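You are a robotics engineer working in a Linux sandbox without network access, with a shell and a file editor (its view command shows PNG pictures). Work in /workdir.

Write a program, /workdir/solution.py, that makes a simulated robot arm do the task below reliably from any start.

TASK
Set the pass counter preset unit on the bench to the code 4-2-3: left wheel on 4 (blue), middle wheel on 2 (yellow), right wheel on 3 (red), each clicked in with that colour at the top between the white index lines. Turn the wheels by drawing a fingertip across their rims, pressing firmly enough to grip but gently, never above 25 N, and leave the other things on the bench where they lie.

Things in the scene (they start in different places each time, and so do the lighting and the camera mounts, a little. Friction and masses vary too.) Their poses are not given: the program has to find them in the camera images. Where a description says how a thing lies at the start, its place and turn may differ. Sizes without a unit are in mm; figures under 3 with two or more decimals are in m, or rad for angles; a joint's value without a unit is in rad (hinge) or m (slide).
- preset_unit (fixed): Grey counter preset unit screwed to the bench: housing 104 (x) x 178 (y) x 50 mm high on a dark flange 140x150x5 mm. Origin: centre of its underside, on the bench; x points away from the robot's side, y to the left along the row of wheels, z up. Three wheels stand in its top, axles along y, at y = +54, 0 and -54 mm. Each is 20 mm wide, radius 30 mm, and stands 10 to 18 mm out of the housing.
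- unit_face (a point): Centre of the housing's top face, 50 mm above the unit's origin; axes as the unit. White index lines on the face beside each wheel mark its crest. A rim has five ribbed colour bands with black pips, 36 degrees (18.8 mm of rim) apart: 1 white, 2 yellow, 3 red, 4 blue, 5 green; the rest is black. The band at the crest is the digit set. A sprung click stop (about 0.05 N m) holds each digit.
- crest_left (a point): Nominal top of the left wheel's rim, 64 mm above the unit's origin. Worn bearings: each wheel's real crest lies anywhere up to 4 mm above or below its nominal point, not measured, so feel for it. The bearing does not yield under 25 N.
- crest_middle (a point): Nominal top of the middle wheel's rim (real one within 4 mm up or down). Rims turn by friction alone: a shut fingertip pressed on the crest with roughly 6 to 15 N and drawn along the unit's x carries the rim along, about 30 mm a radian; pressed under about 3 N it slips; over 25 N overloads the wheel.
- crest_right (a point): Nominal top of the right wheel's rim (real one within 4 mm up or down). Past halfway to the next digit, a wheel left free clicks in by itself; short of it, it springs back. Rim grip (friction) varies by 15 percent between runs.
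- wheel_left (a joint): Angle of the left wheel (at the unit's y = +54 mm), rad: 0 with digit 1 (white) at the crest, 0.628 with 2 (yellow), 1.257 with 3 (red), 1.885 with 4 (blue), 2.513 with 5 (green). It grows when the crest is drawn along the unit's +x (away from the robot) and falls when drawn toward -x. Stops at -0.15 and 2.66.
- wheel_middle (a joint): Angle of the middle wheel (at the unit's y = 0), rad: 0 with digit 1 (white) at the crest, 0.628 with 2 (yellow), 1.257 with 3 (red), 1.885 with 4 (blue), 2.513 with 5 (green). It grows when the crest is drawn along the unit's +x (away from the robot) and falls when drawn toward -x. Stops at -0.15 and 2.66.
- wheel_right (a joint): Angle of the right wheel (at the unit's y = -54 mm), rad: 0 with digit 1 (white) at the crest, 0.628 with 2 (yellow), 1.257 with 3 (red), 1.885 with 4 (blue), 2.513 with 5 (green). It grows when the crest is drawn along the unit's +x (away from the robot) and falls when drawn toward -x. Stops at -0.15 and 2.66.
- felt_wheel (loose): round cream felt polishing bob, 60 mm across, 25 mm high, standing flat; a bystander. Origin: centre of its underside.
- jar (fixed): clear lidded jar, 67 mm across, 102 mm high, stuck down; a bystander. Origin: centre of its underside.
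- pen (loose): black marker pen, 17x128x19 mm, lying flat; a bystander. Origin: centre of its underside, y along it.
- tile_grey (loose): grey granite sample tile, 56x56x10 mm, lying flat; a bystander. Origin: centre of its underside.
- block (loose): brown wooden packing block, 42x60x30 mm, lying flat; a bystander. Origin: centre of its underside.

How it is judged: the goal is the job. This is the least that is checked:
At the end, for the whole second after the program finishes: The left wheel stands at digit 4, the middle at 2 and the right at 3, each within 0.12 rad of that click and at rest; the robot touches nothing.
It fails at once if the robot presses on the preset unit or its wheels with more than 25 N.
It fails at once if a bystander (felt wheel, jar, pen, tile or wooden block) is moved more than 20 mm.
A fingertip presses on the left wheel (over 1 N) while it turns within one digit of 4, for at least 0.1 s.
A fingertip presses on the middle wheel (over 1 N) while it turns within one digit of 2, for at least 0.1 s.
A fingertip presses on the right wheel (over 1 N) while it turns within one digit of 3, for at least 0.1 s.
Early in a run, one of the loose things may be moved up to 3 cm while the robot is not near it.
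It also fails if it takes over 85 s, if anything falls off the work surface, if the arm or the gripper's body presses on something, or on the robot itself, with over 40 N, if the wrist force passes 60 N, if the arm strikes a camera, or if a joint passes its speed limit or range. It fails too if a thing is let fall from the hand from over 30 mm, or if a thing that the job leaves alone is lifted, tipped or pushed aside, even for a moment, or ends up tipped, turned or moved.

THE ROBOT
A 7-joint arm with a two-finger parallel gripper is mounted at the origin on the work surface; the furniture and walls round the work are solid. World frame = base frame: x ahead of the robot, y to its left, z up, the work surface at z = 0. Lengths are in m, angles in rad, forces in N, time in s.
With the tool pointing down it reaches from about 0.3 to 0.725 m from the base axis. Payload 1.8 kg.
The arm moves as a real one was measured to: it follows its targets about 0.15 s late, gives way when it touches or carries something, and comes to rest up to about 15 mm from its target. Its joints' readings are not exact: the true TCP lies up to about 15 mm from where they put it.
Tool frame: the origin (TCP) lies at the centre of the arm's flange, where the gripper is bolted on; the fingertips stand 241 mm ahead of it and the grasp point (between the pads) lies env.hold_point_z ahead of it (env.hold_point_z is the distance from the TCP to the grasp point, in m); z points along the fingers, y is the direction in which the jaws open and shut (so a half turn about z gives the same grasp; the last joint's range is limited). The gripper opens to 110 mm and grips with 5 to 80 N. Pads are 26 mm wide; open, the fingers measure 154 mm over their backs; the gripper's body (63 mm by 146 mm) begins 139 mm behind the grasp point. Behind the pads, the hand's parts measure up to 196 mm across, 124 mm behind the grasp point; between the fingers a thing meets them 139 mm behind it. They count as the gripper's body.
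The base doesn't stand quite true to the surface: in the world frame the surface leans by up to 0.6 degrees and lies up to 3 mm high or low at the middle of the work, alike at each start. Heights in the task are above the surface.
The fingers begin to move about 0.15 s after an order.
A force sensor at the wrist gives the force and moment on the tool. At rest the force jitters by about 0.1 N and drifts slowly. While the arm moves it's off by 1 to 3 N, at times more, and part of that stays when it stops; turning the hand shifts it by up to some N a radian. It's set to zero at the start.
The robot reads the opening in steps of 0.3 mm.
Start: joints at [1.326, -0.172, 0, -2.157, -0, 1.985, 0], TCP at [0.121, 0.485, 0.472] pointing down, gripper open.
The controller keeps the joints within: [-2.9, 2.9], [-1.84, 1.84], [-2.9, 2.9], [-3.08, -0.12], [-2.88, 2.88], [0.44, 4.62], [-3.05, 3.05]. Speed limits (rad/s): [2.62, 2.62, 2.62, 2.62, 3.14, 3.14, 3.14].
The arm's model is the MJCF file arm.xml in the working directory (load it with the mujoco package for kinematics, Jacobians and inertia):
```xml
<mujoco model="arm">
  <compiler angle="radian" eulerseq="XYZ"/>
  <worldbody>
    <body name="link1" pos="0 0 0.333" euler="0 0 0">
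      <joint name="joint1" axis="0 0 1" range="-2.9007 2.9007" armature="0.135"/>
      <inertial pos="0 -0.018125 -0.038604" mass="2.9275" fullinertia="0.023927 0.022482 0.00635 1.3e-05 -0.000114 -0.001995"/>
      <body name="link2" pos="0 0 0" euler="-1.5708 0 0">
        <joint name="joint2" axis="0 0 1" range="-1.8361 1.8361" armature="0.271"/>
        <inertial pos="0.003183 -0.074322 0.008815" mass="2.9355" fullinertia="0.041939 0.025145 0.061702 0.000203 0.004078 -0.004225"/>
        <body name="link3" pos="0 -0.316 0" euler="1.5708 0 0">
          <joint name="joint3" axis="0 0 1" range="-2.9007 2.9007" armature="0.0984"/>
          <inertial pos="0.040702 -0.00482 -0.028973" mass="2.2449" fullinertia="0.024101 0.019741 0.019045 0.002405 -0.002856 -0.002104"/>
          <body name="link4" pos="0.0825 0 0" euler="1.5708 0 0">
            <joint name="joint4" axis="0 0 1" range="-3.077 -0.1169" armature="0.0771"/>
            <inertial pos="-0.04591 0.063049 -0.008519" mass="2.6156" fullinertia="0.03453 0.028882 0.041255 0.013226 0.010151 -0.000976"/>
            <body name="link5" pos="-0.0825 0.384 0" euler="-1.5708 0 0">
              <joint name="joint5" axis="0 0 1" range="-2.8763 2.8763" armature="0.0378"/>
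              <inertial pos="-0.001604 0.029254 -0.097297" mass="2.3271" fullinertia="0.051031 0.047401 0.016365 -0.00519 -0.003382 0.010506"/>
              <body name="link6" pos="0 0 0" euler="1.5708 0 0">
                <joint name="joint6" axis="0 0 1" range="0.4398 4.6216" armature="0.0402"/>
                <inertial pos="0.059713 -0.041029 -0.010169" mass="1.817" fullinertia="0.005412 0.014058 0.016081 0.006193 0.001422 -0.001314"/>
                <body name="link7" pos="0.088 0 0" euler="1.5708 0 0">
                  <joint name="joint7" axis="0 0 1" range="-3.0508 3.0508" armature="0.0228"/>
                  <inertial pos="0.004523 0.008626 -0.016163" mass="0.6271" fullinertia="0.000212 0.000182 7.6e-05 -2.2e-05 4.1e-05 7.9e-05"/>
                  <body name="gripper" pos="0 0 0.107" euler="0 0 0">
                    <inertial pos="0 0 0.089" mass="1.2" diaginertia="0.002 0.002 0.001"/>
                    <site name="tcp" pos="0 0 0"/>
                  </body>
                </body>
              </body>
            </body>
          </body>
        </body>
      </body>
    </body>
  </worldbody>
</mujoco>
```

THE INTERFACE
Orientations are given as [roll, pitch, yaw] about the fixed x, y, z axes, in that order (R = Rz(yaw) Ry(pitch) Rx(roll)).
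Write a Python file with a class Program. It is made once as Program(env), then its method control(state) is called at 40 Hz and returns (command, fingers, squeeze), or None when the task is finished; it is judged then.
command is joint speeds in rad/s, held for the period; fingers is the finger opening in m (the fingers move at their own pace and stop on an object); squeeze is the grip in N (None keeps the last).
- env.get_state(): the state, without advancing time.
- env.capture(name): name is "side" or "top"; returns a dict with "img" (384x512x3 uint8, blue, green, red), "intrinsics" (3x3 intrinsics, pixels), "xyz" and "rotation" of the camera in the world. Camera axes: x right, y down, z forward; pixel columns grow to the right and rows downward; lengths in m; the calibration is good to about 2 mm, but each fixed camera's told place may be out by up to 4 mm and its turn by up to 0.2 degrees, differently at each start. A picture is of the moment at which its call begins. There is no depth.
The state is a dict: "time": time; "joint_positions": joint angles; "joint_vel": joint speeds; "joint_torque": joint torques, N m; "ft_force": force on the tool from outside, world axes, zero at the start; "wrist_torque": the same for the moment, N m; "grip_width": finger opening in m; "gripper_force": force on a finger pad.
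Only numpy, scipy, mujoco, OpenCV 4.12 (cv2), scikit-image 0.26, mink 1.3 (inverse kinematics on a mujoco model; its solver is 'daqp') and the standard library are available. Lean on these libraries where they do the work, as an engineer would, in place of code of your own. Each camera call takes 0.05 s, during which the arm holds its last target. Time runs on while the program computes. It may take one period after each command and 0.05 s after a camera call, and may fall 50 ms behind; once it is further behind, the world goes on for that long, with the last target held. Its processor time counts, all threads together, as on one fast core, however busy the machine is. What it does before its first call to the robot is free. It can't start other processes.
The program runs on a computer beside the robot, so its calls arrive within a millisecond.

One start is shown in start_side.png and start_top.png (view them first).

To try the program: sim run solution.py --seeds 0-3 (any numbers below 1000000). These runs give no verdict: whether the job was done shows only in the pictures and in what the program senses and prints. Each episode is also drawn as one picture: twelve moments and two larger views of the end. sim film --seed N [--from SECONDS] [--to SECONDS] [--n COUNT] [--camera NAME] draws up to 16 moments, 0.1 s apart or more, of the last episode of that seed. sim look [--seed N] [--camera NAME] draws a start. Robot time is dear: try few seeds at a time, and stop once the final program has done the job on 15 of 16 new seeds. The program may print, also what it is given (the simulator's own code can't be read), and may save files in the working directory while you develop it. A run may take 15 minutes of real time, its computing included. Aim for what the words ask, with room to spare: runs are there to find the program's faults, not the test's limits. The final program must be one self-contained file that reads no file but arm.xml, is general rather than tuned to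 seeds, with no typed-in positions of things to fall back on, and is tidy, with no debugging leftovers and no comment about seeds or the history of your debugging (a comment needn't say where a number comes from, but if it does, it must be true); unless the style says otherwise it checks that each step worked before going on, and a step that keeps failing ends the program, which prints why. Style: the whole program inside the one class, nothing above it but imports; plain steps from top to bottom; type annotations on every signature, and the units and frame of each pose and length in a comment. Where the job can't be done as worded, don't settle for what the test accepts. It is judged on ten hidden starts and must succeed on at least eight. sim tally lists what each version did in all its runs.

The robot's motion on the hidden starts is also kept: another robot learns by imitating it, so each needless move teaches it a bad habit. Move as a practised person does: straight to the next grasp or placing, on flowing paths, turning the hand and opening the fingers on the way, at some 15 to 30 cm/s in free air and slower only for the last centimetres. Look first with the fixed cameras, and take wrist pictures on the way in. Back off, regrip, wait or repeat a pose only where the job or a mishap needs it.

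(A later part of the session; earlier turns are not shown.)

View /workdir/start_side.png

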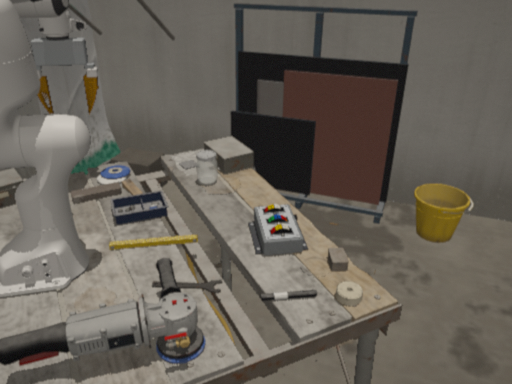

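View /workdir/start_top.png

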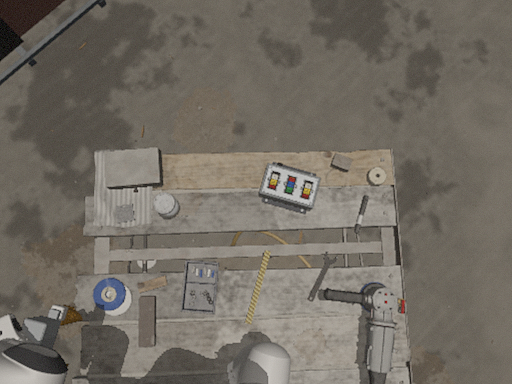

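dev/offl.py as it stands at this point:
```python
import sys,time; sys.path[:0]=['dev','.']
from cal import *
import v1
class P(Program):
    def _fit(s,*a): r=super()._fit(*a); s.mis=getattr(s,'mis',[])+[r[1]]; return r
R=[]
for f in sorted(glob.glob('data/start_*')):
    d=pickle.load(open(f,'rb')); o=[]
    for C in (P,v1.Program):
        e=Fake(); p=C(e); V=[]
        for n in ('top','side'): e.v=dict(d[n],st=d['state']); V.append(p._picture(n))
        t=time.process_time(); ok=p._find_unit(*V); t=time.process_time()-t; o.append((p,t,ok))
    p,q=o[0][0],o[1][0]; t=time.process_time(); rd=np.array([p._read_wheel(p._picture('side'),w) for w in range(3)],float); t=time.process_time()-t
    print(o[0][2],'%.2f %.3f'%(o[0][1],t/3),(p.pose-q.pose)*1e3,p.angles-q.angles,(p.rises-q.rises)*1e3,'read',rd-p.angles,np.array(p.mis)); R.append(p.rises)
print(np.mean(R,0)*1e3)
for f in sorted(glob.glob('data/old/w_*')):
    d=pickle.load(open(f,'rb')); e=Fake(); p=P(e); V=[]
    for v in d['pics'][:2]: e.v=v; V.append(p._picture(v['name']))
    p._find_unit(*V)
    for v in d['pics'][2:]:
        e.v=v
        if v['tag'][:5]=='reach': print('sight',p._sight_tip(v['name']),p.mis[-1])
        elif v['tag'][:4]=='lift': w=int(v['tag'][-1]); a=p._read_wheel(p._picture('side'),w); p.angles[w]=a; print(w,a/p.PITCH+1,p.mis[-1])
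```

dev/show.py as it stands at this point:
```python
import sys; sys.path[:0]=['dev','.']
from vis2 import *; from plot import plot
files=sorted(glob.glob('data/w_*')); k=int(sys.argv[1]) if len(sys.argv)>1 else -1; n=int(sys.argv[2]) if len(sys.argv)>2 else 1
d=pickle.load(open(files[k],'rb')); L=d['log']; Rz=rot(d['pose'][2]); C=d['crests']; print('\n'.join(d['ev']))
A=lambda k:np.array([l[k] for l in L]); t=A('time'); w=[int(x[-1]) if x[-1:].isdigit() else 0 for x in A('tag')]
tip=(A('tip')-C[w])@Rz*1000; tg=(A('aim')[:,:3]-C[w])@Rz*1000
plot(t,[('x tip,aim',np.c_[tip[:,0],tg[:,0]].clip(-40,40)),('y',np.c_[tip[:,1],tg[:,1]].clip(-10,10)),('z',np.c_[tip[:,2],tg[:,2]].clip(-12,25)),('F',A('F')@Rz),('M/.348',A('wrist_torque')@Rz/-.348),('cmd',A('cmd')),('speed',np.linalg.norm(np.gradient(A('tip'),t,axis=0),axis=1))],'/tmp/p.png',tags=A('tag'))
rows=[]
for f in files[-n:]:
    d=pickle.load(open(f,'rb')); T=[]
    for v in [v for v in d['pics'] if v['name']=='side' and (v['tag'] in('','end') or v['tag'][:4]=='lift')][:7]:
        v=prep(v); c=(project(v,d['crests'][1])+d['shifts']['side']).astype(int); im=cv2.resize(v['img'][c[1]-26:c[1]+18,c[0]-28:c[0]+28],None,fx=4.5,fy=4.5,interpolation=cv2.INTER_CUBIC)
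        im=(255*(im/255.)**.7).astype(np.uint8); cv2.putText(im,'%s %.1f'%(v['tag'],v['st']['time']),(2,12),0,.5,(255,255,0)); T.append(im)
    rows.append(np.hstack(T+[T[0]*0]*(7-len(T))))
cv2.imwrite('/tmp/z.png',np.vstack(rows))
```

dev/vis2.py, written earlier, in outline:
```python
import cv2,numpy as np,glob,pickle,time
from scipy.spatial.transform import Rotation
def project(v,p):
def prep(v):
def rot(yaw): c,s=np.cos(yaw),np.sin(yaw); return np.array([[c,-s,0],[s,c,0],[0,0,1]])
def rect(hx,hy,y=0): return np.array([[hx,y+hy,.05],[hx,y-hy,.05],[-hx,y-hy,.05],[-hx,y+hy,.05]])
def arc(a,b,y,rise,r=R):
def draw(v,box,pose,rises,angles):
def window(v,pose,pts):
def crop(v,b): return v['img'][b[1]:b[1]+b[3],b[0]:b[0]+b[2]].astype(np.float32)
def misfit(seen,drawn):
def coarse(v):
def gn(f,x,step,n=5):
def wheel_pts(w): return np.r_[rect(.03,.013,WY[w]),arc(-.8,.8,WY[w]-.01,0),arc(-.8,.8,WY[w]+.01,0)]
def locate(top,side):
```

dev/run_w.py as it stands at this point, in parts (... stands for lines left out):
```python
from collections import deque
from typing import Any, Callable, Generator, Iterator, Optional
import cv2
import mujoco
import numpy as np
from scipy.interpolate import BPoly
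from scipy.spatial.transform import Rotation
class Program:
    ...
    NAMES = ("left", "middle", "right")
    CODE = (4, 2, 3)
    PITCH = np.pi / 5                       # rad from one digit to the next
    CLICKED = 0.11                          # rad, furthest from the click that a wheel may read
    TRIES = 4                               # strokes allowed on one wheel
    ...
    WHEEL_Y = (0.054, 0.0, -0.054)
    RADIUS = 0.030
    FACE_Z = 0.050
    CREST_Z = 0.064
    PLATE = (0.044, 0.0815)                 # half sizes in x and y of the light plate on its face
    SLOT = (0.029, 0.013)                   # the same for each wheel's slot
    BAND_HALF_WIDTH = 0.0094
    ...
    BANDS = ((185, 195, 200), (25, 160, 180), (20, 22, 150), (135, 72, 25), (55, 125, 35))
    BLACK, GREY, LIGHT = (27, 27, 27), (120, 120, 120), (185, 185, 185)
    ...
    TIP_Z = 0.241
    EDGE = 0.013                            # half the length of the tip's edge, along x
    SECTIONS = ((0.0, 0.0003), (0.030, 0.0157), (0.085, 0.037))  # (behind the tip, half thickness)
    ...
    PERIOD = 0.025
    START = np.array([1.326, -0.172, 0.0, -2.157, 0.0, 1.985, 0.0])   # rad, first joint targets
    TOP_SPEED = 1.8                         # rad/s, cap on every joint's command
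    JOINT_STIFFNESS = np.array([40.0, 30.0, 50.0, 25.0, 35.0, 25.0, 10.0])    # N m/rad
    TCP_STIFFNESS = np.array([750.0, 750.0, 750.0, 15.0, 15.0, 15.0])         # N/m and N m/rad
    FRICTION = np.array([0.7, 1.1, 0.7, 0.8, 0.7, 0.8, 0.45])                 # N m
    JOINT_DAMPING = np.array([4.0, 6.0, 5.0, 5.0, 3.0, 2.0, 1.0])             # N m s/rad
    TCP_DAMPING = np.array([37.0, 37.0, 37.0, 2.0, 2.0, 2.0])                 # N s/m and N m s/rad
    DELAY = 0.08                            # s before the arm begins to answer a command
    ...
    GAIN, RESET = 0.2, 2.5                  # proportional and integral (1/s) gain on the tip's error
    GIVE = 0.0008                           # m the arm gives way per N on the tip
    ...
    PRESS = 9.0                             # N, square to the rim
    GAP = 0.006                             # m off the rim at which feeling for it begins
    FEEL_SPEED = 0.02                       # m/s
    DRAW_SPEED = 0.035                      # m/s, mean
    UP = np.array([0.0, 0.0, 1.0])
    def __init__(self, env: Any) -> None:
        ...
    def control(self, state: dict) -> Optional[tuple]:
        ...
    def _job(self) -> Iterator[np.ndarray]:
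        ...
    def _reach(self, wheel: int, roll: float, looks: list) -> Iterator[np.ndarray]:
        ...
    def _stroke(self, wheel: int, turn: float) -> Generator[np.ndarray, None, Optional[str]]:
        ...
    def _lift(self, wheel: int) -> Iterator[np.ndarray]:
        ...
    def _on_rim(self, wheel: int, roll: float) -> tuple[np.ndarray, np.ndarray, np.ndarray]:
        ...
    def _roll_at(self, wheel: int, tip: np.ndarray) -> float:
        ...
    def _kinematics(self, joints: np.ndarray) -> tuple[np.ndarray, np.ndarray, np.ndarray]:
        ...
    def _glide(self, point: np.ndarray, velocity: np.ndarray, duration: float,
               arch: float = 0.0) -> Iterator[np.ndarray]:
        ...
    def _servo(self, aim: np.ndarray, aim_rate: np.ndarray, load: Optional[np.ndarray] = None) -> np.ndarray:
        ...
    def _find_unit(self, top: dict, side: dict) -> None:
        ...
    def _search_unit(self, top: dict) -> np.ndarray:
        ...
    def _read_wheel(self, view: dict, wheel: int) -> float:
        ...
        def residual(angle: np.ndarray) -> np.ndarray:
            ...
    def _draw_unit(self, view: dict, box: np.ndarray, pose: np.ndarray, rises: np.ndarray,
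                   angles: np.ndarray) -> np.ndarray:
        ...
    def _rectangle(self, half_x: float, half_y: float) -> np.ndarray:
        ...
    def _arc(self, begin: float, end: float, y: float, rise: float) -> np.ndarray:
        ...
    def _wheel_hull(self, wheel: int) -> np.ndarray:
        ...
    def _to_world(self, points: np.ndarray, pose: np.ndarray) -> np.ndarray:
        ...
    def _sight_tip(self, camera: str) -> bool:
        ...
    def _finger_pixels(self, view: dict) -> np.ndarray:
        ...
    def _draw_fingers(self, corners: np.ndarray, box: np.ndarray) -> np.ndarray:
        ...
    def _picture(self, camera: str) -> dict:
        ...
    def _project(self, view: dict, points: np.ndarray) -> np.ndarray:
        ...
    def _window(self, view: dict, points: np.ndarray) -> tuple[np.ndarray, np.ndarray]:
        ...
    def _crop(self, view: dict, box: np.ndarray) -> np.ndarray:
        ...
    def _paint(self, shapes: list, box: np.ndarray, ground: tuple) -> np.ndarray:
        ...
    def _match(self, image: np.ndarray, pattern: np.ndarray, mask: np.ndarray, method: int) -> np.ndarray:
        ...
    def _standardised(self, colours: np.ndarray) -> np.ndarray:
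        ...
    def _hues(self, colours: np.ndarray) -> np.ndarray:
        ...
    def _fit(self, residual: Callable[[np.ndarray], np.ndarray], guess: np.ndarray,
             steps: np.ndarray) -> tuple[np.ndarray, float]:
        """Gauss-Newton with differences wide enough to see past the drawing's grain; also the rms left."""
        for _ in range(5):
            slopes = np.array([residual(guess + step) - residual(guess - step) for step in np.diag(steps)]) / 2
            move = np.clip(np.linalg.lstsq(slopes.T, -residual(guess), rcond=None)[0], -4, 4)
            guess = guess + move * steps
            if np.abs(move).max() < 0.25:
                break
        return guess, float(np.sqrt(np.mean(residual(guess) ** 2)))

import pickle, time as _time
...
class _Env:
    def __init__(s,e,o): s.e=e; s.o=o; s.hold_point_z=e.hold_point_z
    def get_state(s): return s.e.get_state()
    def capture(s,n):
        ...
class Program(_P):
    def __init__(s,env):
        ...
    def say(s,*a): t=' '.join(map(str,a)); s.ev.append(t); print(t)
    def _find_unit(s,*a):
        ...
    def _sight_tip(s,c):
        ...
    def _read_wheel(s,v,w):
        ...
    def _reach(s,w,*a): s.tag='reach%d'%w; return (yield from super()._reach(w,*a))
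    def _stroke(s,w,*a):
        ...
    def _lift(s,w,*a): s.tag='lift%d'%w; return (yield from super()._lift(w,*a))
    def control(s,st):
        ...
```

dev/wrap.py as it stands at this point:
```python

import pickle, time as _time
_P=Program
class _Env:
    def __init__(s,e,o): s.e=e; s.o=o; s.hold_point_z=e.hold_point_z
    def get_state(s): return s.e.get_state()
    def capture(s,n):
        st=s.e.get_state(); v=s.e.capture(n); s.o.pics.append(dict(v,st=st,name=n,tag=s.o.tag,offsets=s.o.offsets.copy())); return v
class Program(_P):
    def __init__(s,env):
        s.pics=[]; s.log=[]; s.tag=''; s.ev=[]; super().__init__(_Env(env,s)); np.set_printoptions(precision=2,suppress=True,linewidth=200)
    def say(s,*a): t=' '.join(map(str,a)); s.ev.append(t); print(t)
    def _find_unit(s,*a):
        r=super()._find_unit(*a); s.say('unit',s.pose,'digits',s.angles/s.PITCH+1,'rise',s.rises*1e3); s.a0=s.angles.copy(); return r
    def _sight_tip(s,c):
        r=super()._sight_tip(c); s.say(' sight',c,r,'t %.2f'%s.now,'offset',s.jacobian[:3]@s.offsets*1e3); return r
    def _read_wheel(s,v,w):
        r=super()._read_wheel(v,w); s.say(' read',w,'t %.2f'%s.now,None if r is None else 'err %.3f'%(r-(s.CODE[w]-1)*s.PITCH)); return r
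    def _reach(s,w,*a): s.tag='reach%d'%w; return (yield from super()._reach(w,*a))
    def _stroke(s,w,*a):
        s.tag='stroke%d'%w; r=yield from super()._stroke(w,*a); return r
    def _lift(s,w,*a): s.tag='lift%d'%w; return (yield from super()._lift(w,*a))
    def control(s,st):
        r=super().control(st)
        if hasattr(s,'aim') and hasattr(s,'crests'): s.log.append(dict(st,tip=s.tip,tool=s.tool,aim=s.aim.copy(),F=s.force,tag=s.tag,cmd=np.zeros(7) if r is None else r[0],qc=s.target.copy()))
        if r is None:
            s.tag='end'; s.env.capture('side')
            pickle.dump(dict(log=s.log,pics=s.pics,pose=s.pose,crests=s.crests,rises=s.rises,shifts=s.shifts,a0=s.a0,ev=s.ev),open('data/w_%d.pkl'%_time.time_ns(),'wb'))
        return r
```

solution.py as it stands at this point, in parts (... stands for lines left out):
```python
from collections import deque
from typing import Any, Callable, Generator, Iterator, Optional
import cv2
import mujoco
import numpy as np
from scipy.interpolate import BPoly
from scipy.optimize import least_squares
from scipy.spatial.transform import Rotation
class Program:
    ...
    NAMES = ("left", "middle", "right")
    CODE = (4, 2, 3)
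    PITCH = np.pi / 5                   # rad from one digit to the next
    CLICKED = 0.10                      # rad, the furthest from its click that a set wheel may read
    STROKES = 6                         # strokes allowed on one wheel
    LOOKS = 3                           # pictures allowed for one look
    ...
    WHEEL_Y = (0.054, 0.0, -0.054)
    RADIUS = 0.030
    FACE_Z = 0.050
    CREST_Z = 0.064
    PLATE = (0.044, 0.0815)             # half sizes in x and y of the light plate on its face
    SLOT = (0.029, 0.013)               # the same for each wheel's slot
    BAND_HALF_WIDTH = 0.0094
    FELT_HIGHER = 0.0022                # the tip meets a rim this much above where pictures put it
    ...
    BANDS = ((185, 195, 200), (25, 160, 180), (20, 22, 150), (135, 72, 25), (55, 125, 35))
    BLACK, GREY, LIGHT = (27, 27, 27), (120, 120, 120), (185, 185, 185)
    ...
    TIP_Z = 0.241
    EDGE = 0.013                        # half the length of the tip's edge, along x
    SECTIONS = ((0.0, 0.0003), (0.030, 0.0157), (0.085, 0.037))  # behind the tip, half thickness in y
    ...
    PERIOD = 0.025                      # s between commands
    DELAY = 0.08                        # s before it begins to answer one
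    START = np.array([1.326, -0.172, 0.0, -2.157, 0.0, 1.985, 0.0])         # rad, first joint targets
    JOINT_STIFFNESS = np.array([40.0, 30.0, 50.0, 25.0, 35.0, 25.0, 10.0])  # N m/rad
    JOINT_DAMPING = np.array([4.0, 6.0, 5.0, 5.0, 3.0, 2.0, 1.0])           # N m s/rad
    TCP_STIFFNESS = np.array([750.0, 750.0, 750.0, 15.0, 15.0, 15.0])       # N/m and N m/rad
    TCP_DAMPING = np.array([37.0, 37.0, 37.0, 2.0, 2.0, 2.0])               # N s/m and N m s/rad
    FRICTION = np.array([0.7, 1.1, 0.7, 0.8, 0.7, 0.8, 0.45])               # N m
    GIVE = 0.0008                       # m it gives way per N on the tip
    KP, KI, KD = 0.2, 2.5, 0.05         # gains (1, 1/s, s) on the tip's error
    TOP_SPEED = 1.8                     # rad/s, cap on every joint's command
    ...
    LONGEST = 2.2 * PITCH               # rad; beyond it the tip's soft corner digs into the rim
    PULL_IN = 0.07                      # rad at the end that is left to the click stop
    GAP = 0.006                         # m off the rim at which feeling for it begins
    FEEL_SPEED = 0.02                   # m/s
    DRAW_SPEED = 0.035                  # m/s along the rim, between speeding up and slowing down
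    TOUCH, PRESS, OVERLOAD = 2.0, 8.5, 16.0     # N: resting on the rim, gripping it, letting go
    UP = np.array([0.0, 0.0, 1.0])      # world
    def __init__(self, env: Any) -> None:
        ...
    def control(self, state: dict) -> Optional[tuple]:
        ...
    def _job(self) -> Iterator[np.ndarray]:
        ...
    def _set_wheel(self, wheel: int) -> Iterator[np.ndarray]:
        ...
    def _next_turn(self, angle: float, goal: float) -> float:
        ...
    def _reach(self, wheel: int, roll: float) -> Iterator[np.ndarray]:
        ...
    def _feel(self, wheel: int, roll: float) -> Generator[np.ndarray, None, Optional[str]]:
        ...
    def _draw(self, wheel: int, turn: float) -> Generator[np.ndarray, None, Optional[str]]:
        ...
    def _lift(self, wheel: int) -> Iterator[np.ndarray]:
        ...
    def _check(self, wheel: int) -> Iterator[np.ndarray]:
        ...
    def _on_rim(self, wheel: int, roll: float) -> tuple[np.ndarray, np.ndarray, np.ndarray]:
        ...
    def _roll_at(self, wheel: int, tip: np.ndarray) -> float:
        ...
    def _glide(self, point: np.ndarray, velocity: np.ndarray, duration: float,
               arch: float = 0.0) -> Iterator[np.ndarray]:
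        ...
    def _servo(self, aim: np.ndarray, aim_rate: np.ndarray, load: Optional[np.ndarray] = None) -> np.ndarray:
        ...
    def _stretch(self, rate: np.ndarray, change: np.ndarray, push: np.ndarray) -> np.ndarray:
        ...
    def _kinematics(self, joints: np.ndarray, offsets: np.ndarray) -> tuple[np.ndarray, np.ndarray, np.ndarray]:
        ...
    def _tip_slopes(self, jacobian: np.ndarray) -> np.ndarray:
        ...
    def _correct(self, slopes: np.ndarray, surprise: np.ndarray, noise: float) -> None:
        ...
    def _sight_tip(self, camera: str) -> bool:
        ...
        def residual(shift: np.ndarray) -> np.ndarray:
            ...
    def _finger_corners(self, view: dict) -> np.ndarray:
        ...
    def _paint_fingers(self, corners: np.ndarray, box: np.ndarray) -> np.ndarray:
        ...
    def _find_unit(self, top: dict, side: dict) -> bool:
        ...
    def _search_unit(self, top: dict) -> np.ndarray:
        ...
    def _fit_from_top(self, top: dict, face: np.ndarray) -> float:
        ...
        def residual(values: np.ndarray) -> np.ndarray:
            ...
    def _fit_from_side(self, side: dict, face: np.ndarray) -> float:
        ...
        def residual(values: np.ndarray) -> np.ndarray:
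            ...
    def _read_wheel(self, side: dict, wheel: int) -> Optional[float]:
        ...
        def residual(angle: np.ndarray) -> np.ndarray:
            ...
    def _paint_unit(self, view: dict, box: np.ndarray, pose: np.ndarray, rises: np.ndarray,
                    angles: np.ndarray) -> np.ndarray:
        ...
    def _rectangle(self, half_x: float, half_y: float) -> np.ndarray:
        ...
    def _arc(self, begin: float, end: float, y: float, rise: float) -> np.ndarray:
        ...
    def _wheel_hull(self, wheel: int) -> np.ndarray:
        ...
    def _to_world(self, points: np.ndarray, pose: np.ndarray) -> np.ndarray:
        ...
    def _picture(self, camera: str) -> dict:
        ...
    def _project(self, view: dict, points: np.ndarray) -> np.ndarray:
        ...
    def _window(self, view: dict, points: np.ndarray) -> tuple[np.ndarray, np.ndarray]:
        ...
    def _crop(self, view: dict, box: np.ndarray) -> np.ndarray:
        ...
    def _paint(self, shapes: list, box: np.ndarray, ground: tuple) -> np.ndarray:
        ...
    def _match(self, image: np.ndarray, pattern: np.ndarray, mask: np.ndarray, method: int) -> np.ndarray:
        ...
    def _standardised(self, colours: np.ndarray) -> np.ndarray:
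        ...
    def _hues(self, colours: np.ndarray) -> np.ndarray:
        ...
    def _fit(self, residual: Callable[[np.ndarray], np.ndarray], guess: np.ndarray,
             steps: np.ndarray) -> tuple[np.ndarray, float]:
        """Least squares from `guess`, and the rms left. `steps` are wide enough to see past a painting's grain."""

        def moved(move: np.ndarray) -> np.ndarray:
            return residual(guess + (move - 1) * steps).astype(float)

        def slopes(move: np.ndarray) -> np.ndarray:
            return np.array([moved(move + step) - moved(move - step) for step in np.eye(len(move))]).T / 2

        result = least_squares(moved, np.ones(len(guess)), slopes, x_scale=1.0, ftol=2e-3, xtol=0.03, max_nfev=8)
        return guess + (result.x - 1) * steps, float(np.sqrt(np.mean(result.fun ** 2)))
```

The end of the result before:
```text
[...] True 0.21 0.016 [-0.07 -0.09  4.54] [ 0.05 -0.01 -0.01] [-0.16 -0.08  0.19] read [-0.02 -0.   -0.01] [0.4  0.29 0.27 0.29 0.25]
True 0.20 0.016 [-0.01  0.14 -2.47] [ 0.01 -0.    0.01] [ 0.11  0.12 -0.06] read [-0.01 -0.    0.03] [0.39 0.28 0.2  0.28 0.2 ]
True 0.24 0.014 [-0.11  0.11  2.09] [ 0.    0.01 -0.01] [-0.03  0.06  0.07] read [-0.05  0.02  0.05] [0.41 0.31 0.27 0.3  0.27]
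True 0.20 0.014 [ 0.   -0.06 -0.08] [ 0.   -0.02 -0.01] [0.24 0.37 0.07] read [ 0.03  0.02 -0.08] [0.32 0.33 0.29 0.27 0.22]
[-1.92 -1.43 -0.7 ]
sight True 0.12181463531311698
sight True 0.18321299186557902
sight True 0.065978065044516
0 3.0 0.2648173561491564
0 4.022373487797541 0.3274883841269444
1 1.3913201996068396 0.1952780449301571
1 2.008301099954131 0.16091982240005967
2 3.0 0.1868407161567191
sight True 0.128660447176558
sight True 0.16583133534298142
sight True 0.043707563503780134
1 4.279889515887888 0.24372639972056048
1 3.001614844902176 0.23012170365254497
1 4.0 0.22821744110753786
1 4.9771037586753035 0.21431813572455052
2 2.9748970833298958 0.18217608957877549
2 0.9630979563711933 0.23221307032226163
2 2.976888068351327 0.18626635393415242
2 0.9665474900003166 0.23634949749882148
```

```bash
cd /workdir; python - <<'E'
s=open('solution.py').read()
s=s.replace("guess + (move - 1) * steps","guess + move * steps").replace("least_squares(moved, np.ones(len(guess)), slopes, x_scale=1.0, ftol=2e-3, xtol=0.03, max_nfev=8)","least_squares(moved, np.zeros(len(guess)), slopes, ftol=2e-3, max_nfev=8)").replace("(result.x - 1) * steps","result.x * steps")
open('solution.py','w').write(s)
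s=open('dev/wrap.py').read()
s=s.replace("s.jacobian[:3]@s.offsets*1e3","s._tip_slopes(s.jacobian)@s.offsets*1e3,'mis %.2f'%s.mis").replace("(s.CODE[w]-1)*s.PITCH))","(s.CODE[w]-1)*s.PITCH),'mis %.2f'%s.mis)")
s=s.replace("""    def _stroke(s,w,*a):
        s.tag='stroke%d'%w; r=yield from super()._stroke(w,*a); return r
""","""    def _fit(s,*a): r=super()._fit(*a); s.mis=r[1]; return r
    def _feel(s,w,*a):
        s.tag='stroke%d'%w; o=s.offsets.copy(); r=yield from super()._feel(w,*a); s.say(' touch',w,'corr',s._tip_slopes(s.jacobian)@(s.offsets-o)@s.axes*1e3,'at',(s.tip-s.crests[w])@s.axes*1e3,r); return r
    def _draw(s,w,turn):
        r0=s._roll_at(w,s.tip); n=len(s.log); r=yield from super()._draw(w,turn); F=[np.linalg.norm(l['F']) for l in s.log[n:]]
        s.say(' draw',w,'asked %.2f rolled %.2f'%(turn/s.PITCH,(s._roll_at(w,s.tip)-r0)/s.PITCH),'F med %.1f max %.1f'%(np.median(F),max(F)),r); return r
""")
open('dev/wrap.py','w').write(s)
E
OMP_NUM_THREADS=1 python dev/offl.py | tail -24;  cat solution.py dev/wrap.py > dev/run_w.py; sim run dev/run_w.py --seeds 0-3 | grep -v -e printed; python dev/show.py -1 4 >/dev/null; python dev/xz.py w 4
```

View /tmp/p.png

View /tmp/z.png

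View /tmp/g.png

```text
True 0.21 0.018 [-0.1  -0.15  4.91] [ 0.05  0.01 -0.01] [-0.12  0.01  0.27] read [-0.03 -0.02  0.  ] [0.4  0.29 0.28 0.29 0.25]
True 0.20 0.016 [ 0.05 -0.03 -0.6 ] [0.01 0.   0.  ] [ 0.15  0.26 -0.03] read [-0.   -0.02  0.03] [0.39 0.28 0.2  0.28 0.18]
True 0.22 0.015 [-0.06  0.32  1.33] [-0.03  0.01  0.01] [ 0.06 -0.08 -0.11] read [-0.01  0.03  0.05] [0.41 0.35 0.25 0.3  0.26]
True 0.23 0.014 [-0.02  0.01  1.18] [ 0.01 -0.   -0.  ] [0.12 0.28 0.1 ] read [ 0.05  0.   -0.08] [0.33 0.33 0.27 0.26 0.22]
[-1.92 -1.46 -0.71]
sight True 0.12181463531311698
sight True 0.18314374419052573
sight True 0.06578176649765277
0 3.029363702415812 0.22937969967291372
0 4.038548061641945 0.3085614204304208
1 1.3909489361518674 0.19531953072552474
1 2.009175115895029 0.16308189069169815
2 3.0 0.17818980461611653
sight True 0.128660447176558
sight True 0.16583133534298142
sight True 0.045467095170723774
1 4.309014068289725 0.24139017509958133
1 2.993645664705018 0.23316423729447602
1 3.968197301278591 0.2296798854804004
1 4.966827313035953 0.2203059229291504
2 2.974259165669224 0.18030906562246554
2 0.9484831052447321 0.20878591373059097
2 2.978486905492608 0.1774177581960813
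2 0.9603633706427801 0.23098993247430902
seed 0: ran (18.18 s, 0.18 s of it while the program computed)
  peaks (forces smoothed over 0.04 s; joint_speed as a share of its limit): {'wrist_N': 10.5, 'joint_speed': 0.26}
    unit [0.57 0.04 0.  ] digits [2.   5.   2.01] rise [-0.1  -0.94  2.08]
     sight top True t 0.63 offset [-3.5  -0.83 -1.03] mis 0.13
     sight side True t 0.76 offset [-4.11 -0.72 -1.31] mis 0.18
     sight side True t 3.18 offset [-3.04  2.46 -1.27] mis 0.06
     touch 0 corr [ 0.53  1.47 -1.27] at [-14.24   1.41   0.21] None
     draw 0 asked 1.89 rolled 1.93 F med 7.6 max 11.7 the force rose too high
    On the left wheel, the force rose too high.
     read 0 t 6.26 err 0.014 mis 0.32
     touch 1 corr [ 0.    0.04 -0.05] at [ 6.44 -1.12  0.06] None
     draw 1 asked -0.89 rolled -1.01 F med 7.4 max 8.9 None
     read 1 t 9.38 err 1.260 mis 0.31
     touch 1 corr [0.13 0.01 0.12] at [15.57 -0.87 -0.35] None
     draw 1 asked -1.89 rolled -1.98 F med 7.1 max 10.3 None
     read 1 t 12.91 err -0.006 mis 0.20
     touch 2 corr [ 0.05  0.09 -0.06] at [-6.62 -0.03  0.21] None
     draw 2 asked 0.88 rolled 1.00 F med 7.8 max 10.0 None
     read 2 t 16.03 err 0.029 mis 0.25
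    The unit reads 4-2-3.
seed 1: ran (21.14 s, 0.19 s of it while the program computed)
  peaks (forces smoothed over 0.04 s; joint_speed as a share of its limit): {'wrist_N': 10.81, 'joint_speed': 0.26}
    unit [0.56 0.07 0.27] digits [1.   4.31 1.86] rise [-2.15 -1.1  -4.75]
     sight top True t 0.64 offset [-8.7   1.11  0.3 ] mis 0.13
     sight side True t 0.74 offset [-10.5    1.41  -0.62] mis 0.19
     sight side True t 3.09 offset [-8.78  8.31 -1.27] mis 0.08
     touch 0 corr [ 0.73  1.18 -1.21] at [-6.34  0.4   0.22] None
     draw 0 asked 0.89 rolled 1.00 F med 8.0 max 10.2 None
     read 0 t 6.02 err -1.254 mis 0.15
     touch 0 corr [-0.33 -0.33  0.2 ] at [-16.73  -0.92  -0.47] None
     draw 0 asked 1.88 rolled 2.00 F med 7.1 max 11.1 None
     read 0 t 9.54 err -0.009 mis 0.34
     touch 1 corr [-0.1   0.09 -0.26] at [ 9.49 -0.24  0.48] None
     draw 1 asked -1.20 rolled -1.31 F med 7.0 max 9.0 None
     read 1 t 12.79 err 0.628 mis 0.20
     touch 1 corr [ 0.01 -0.01  0.03] at [ 7.95  1.43 -0.08] None
     draw 1 asked -0.89 rolled -1.00 F med 7.3 max 9.2 None
     read 1 t 15.77 err -0.002 mis 0.16
     touch 2 corr [ 0.02 -0.02  0.07] at [-8.17 -1.15 -0.26] None
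     draw 2 asked 1.03 rolled 1.04 F med 8.0 max 9.9 None
     read 2 t 18.99 err 0.000 mis 0.20
    The unit reads 4-2-3.
seed 2: ran (19.47 s, 0.19 s of it while the program computed)
  peaks (forces smoothed over 0.04 s; joint_speed as a share of its limit): {'wrist_N': 10.45, 'joint_speed': 0.29}
    unit [ 0.55 -0.05 -0.24] digits [1.88 4.94 1.  ] rise [-4.67 -3.21 -0.39]
     sight top True t 0.64 offset [-4.18 -0.35 -0.7 ] mis 0.13
     sight side True t 0.79 offset [-5.7   0.47 -3.96] mis 0.18
     sight side True t 3.42 offset [-1.87  7.03 -2.73] mis 0.04
     touch 0 corr [-0.06 -0.46  0.37] at [-15.38  -0.2   -0.16] None
     draw 0 asked 2.01 rolled 2.05 F med 6.8 max 11.4 None
     read 0 t 7.12 err -0.005 mis 0.32
     touch 1 corr [-0.08  0.48 -0.42] at [ 5.59 -0.02  0.47] None
     draw 1 asked -0.83 rolled -0.97 F med 7.9 max 9.1 None
     read 1 t 10.14 err 1.237 mis 0.23
     touch 1 corr [ 0.1  -0.07  0.11] at [15.38 -0.91 -0.31] None
     draw 1 asked -1.86 rolled -1.99 F med 7.1 max 10.3 None
     read 1 t 13.67 err -0.030 mis 0.24
     touch 2 corr [ 0.29  0.37 -0.16] at [-15.42  -0.42   0.37] None
     draw 2 asked 1.89 rolled 1.96 F med 6.8 max 11.2 None
     read 2 t 17.32 err -0.014 mis 0.19
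    The unit reads 4-2-3.
seed 3: ran (22.02 s, 0.19 s of it while the program computed)
  peaks (forces smoothed over 0.04 s; joint_speed as a share of its limit): {'wrist_N': 10.02, 'joint_speed': 0.27}
    unit [ 0.59 -0.01  0.07] digits [0.97 4.35 1.43] rise [-4.67  0.64 -3.69]
     sight top True t 0.64 offset [-8.   -3.81 -4.13] mis 0.13
     sight side True t 0.79 offset [-7.08 -3.57 -5.44] mis 0.19
     sight side True t 3.42 offset [-5.05  3.48 -5.1 ] mis 0.07
     touch 0 corr [-0.76 -1.74  1.54] at [-7.89 -2.61 -0.26] None
     draw 0 asked 0.91 rolled 1.00 F med 7.8 max 9.7 None
     read 0 t 6.57 err -1.250 mis 0.15
     touch 0 corr [-0.3  -0.39  0.22] at [-16.72  -0.58  -0.49] None
     draw 0 asked 1.88 rolled 1.98 F med 7.2 max 11.1 None
     read 0 t 10.09 err 0.022 mis 0.34
     touch 1 corr [ 0.04 -0.07  0.14] at [ 9.67 -1.04 -0.27] None
     draw 1 asked -1.23 rolled -1.35 F med 7.3 max 9.8 None
     read 1 t 13.42 err 0.633 mis 0.21
     touch 1 corr [ 0.   -0.01  0.01] at [ 7.81  0.45 -0.04] None
     draw 1 asked -0.90 rolled -1.00 F med 7.6 max 8.8 None
     read 1 t 16.39 err 0.006 mis 0.15
     touch 2 corr [ 0.02 -0.12  0.17] at [-11.54  -0.7   -0.73] None
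     draw 2 asked 1.46 rolled 1.54 F med 7.5 max 10.6 None
     read 2 t 19.87 err -0.000 mis 0.17
    The unit reads 4-2-3.
seed 0 drawn, picture: /workdir/pics/film_55_0.png
seed 1 drawn, picture: /workdir/pics/film_55_1.png
seed 2 drawn, picture: /workdir/pics/film_55_2.png
seed 3 drawn, picture: /workdir/pics/film_55_3.png
4 run
```

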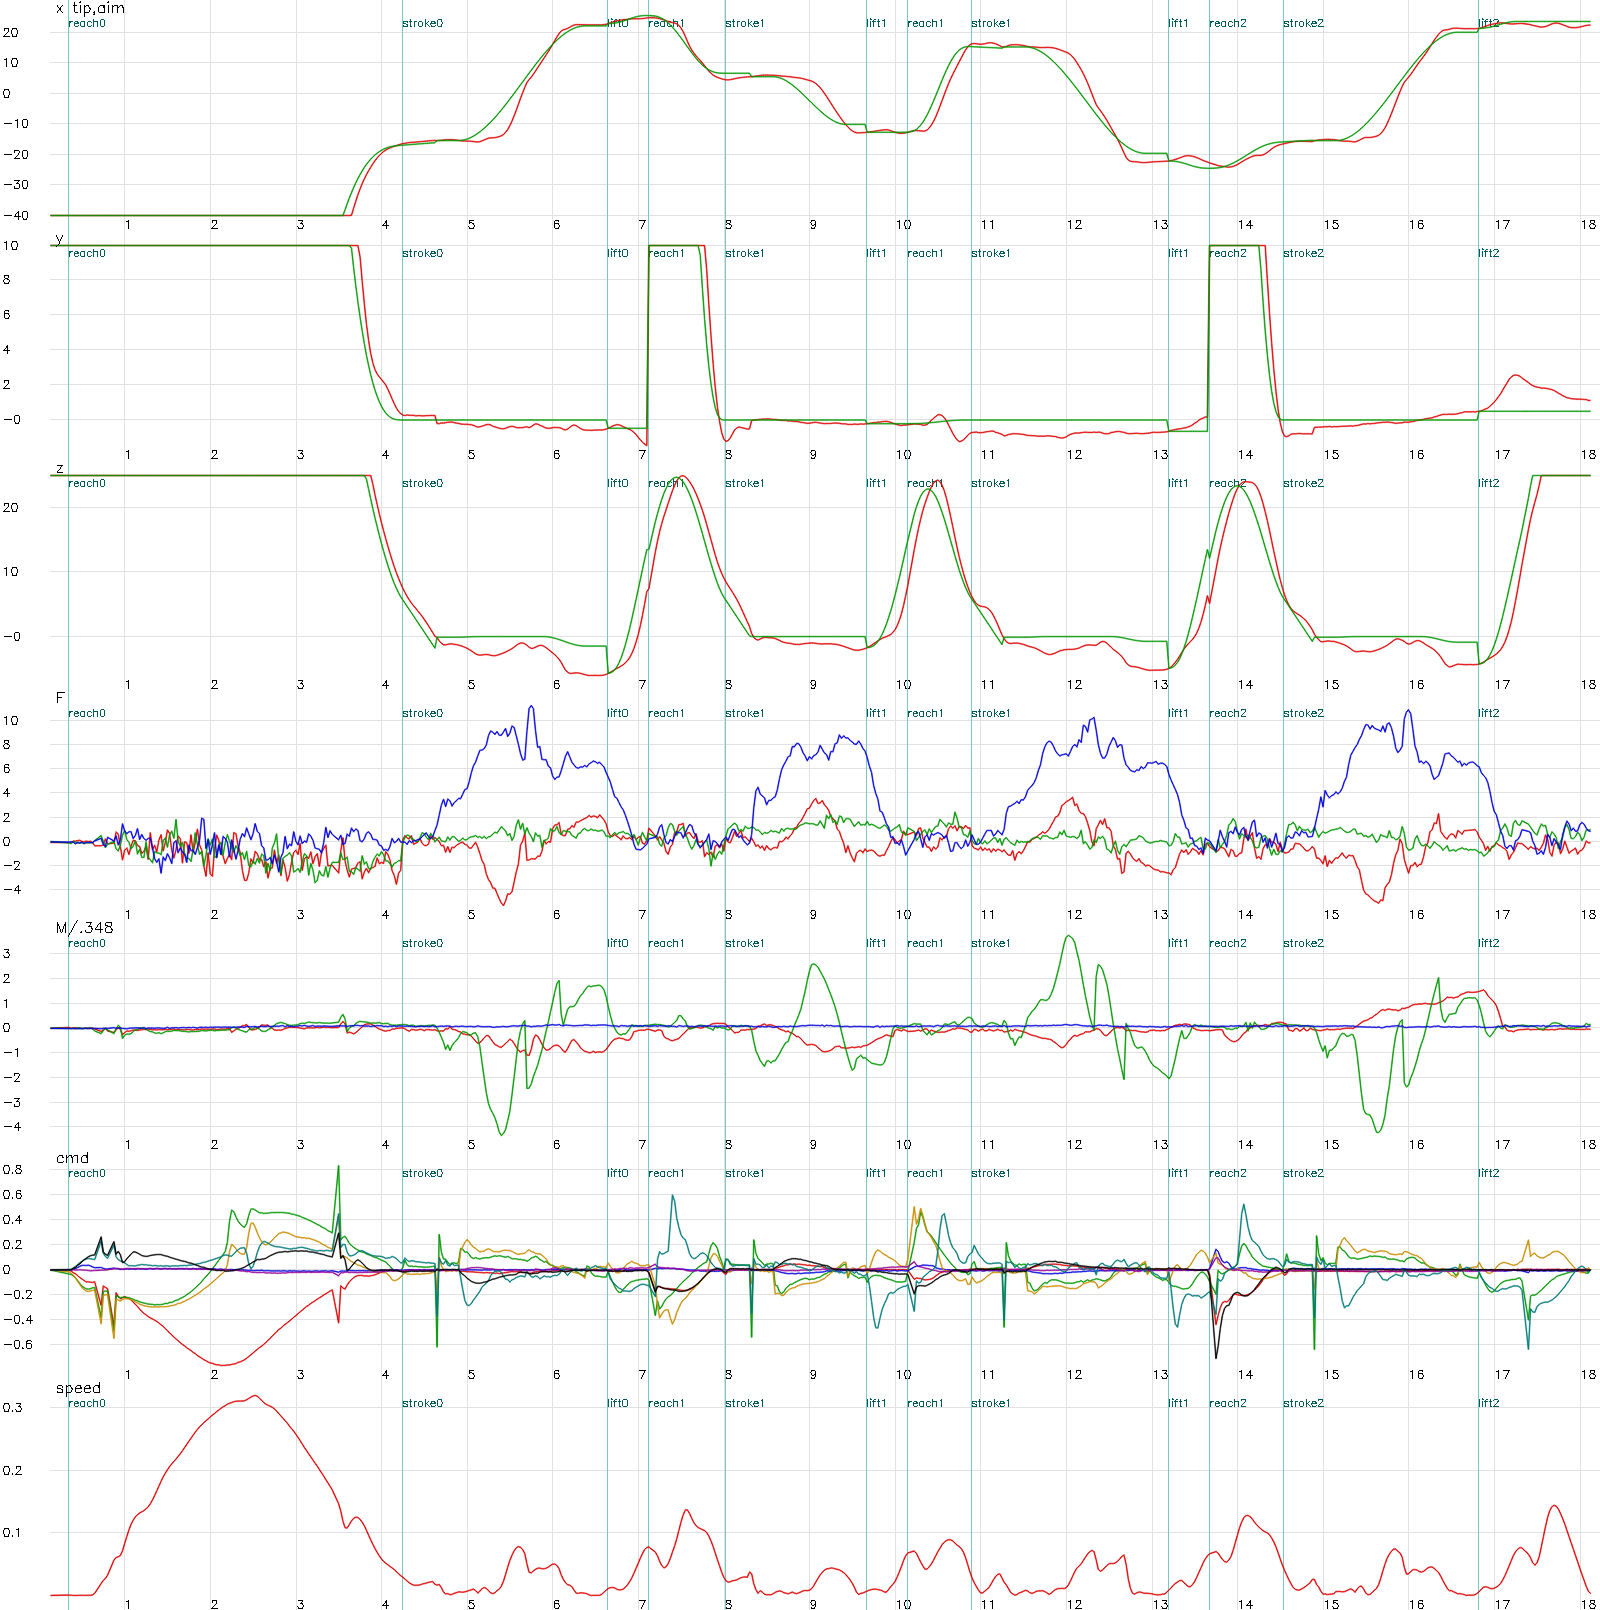

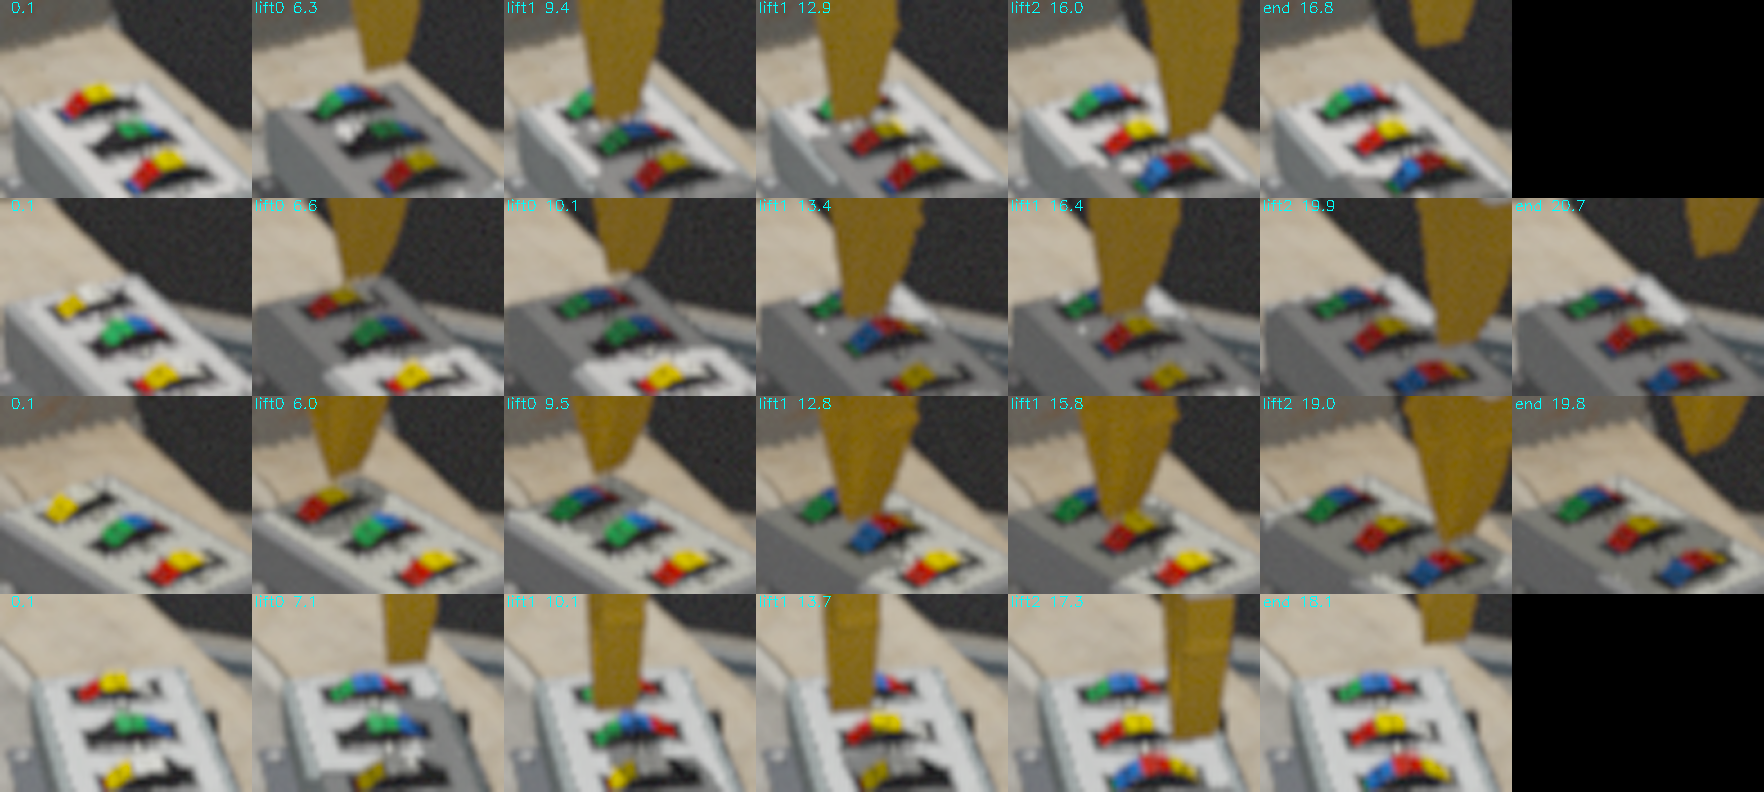

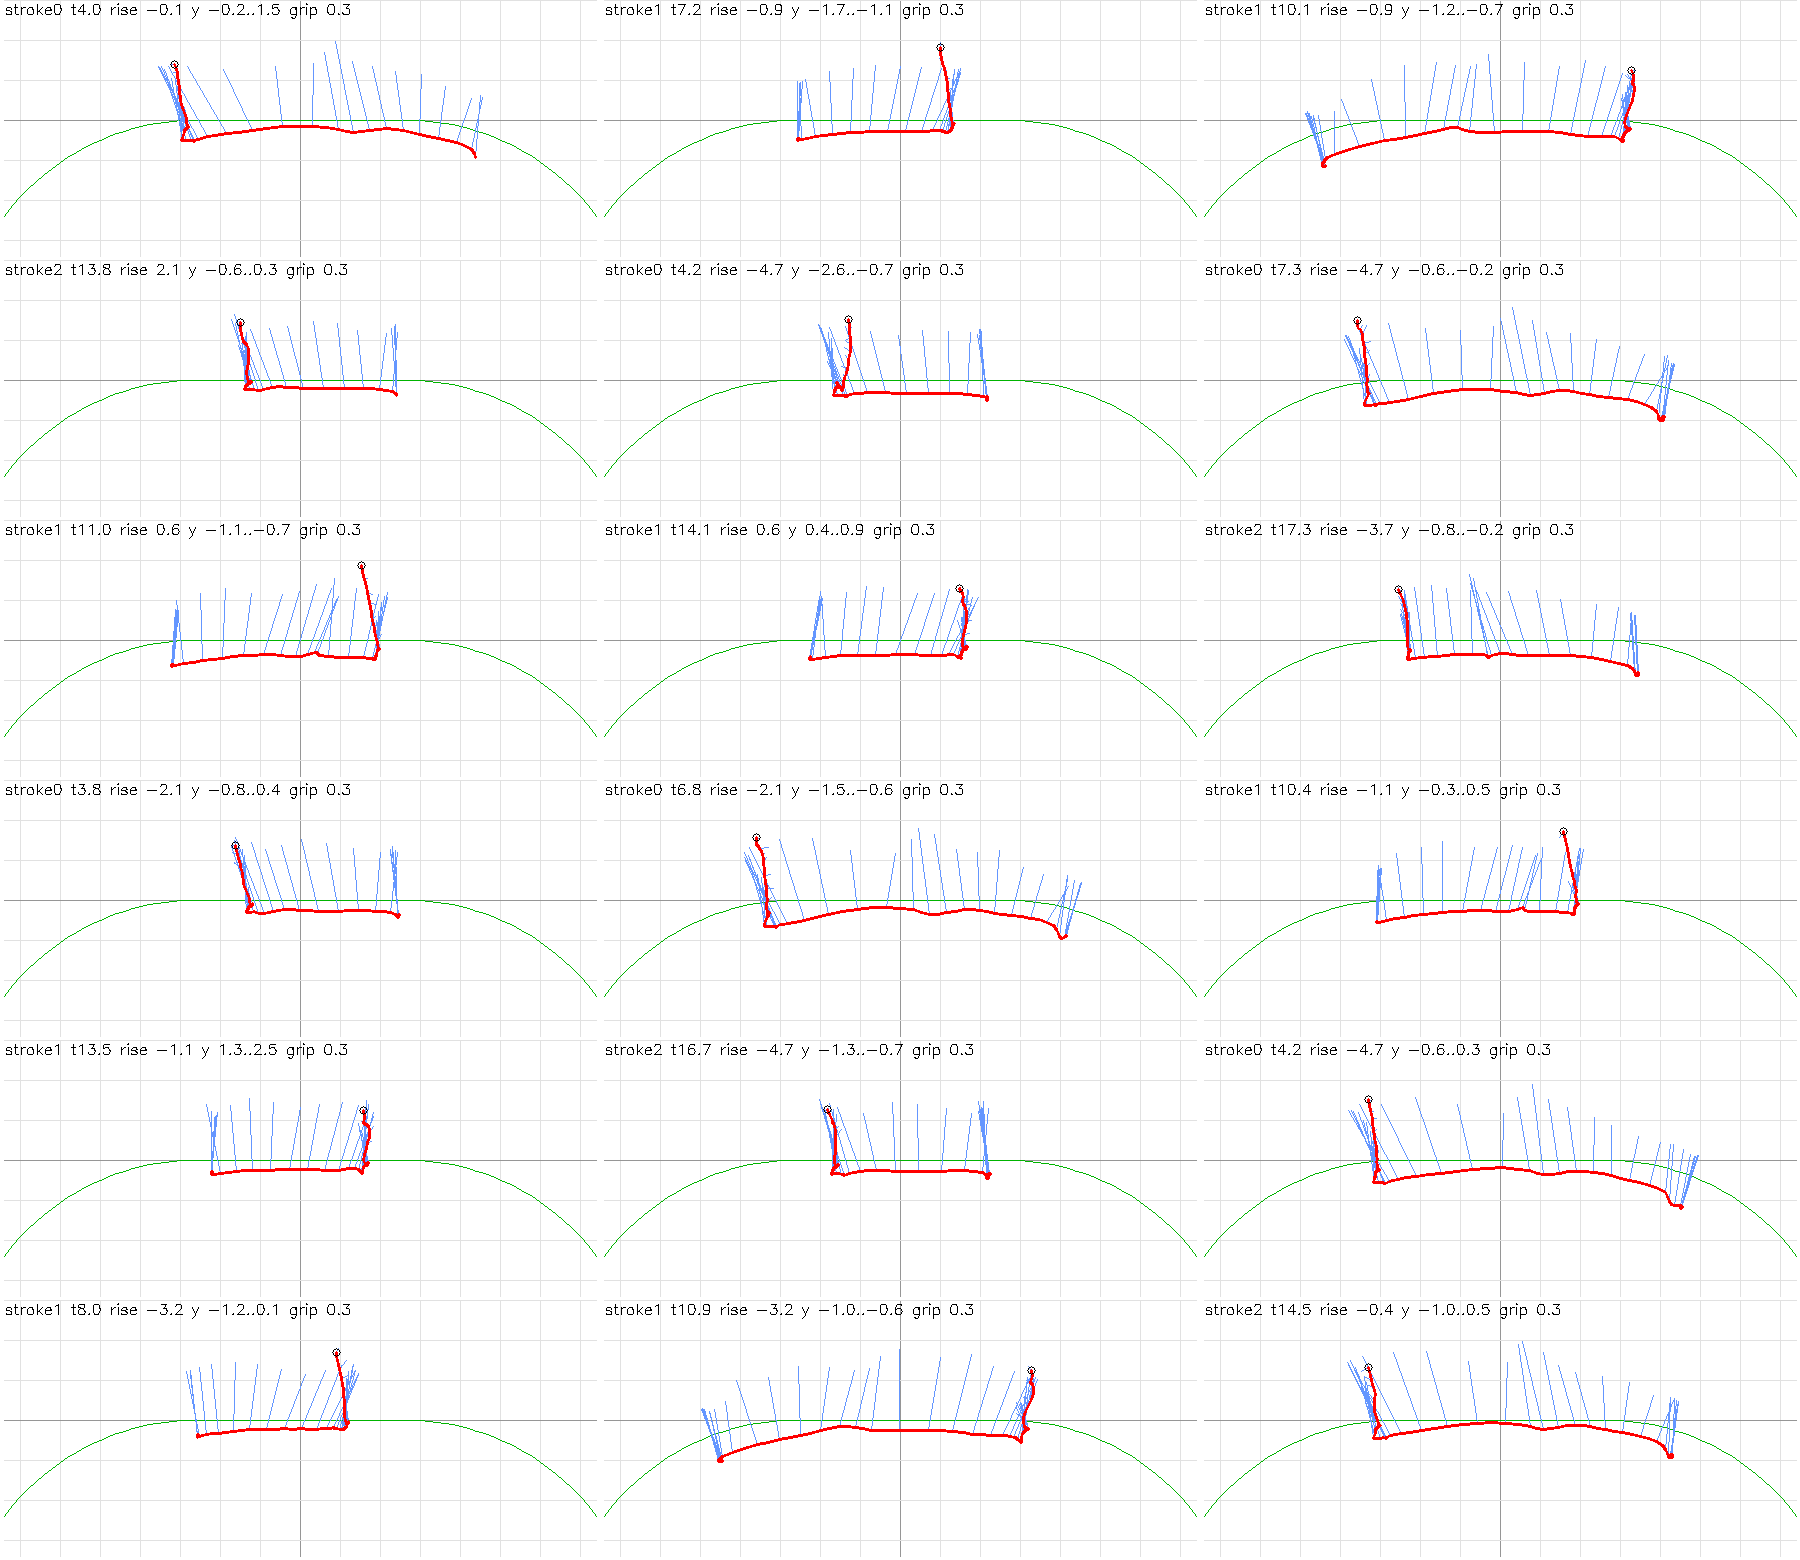

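```bash
cd /workdir; python - <<'E'
import sys; sys.path[:0]=['dev','.']
from vis2 import *
np.set_printoptions(precision=1,suppress=True,linewidth=200)
for f in sorted(glob.glob('data/w_*')):
  d=pickle.load(open(f,'rb')); Rz=rot(d['pose'][2])
  if any('too high' in e for e in d['ev']):
    for l in d['log']:
      if 5.5<l['time']<6.1: print('%.2f'%l['time'],l['tag'],(l['tip']-d['crests'][0])@Rz*1e3,l['F']@Rz,l['wrist_torque']@Rz/.348,round(l['gripper_force'],1))
E
```

```text
5.51 stroke0 [12.9  1.4 -1.3] [-1.  -0.6  7.4] [-0.8 -0.1 -0.2] 3.2
5.53 stroke0 [13.9  1.4 -1.5] [-0.2 -0.3  7.5] [-0.7 -0.5 -0.2] 3.3
5.56 stroke0 [15.   1.4 -1.8] [ 0.2 -0.   7.5] [-0.7 -0.9 -0.2] 3.2
5.58 stroke0 [16.1  1.3 -2. ] [ 0.1 -0.1  6.9] [-0.7 -1.3 -0.2] 3.1
5.61 stroke0 [17.3  1.4 -2.3] [0.9 0.3 6.5] [-0.7 -1.7 -0.2] 2.9
5.63 stroke0 [18.5  1.4 -2.5] [0.6 0.3 5.7] [-0.8 -2.  -0.2] 2.7
5.66 stroke0 [19.6  1.4 -2.8] [1.9 0.2 5.6] [-0.8 -2.4 -0.3] 2.5
5.68 stroke0 [20.6  1.4 -3.2] [2.5 0.3 5.8] [-0.8 -2.7 -0.3] 2.5
5.71 stroke0 [21.4  1.4 -3.7] [ 1.3 -0.7  6.4] [-0.7 -1.5 -0.2] 2.7
5.73 stroke0 [21.8  1.3 -4.2] [ 1.3 -0.4  7.5] [-0.6 -1.1 -0.2] 3.2
5.76 stroke0 [21.9  1.3 -4.7] [ 0.7 -0.4  7.8] [-0.5 -1.  -0.2] 3.8
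5.78 lift0 [21.9  1.8 -5. ] [ 2.1 17.   6.6] [23.4 -2.  -1.3] 14.2
5.81 lift0 [22.   5.5 -5. ] [1.4 4.2 4. ] [ 2.9 -1.3 -0.4] 2.1
5.83 lift0 [22.3  8.  -4.9] [2.2 5.1 7.1] [ 4.1 -2.2 -0.4] 3.7
5.86 lift0 [22.3  9.8 -4.8] [1.1 3.2 2.9] [ 0.9 -1.4 -0.3] 0.4
5.88 lift0 [22.  10.  -4.9] [-0.2  3.2  1.5] [ 1.2 -0.7 -0.3] 0.4
5.91 lift0 [21.9  9.2 -5.2] [0.4 3.6 1.3] [ 2.4 -1.3 -0.3] 2.0
5.93 lift0 [22.1  8.4 -5.1] [0.1 6.6 1.6] [ 5.8 -0.5 -0.5] 3.2
5.96 lift0 [22.6  7.8 -4.8] [-1.2  7.8  1.5] [ 7.4  0.6 -0.6] 3.8
5.98 lift0 [23.2  7.6 -4.4] [-1.3  7.4  1.2] [ 7.   0.8 -0.6] 3.6
6.01 lift0 [23.6  7.5 -3.8] [-1.1  6.   0.7] [ 5.   0.3 -0.5] 2.6
6.03 lift0 [23.9  7.5 -3.1] [-0.5  3.8  0.1] [ 2.7 -0.3 -0.4] 1.5
6.06 lift0 [24.2  7.4 -2.3] [-0.1  2.7 -0.2] [ 1.1 -0.6 -0.3] 0.7
6.08 lift0 [24.4  6.7 -1.3] [-0.2  2.1 -0.4] [-0.1 -0.7 -0.2] 0.0
```

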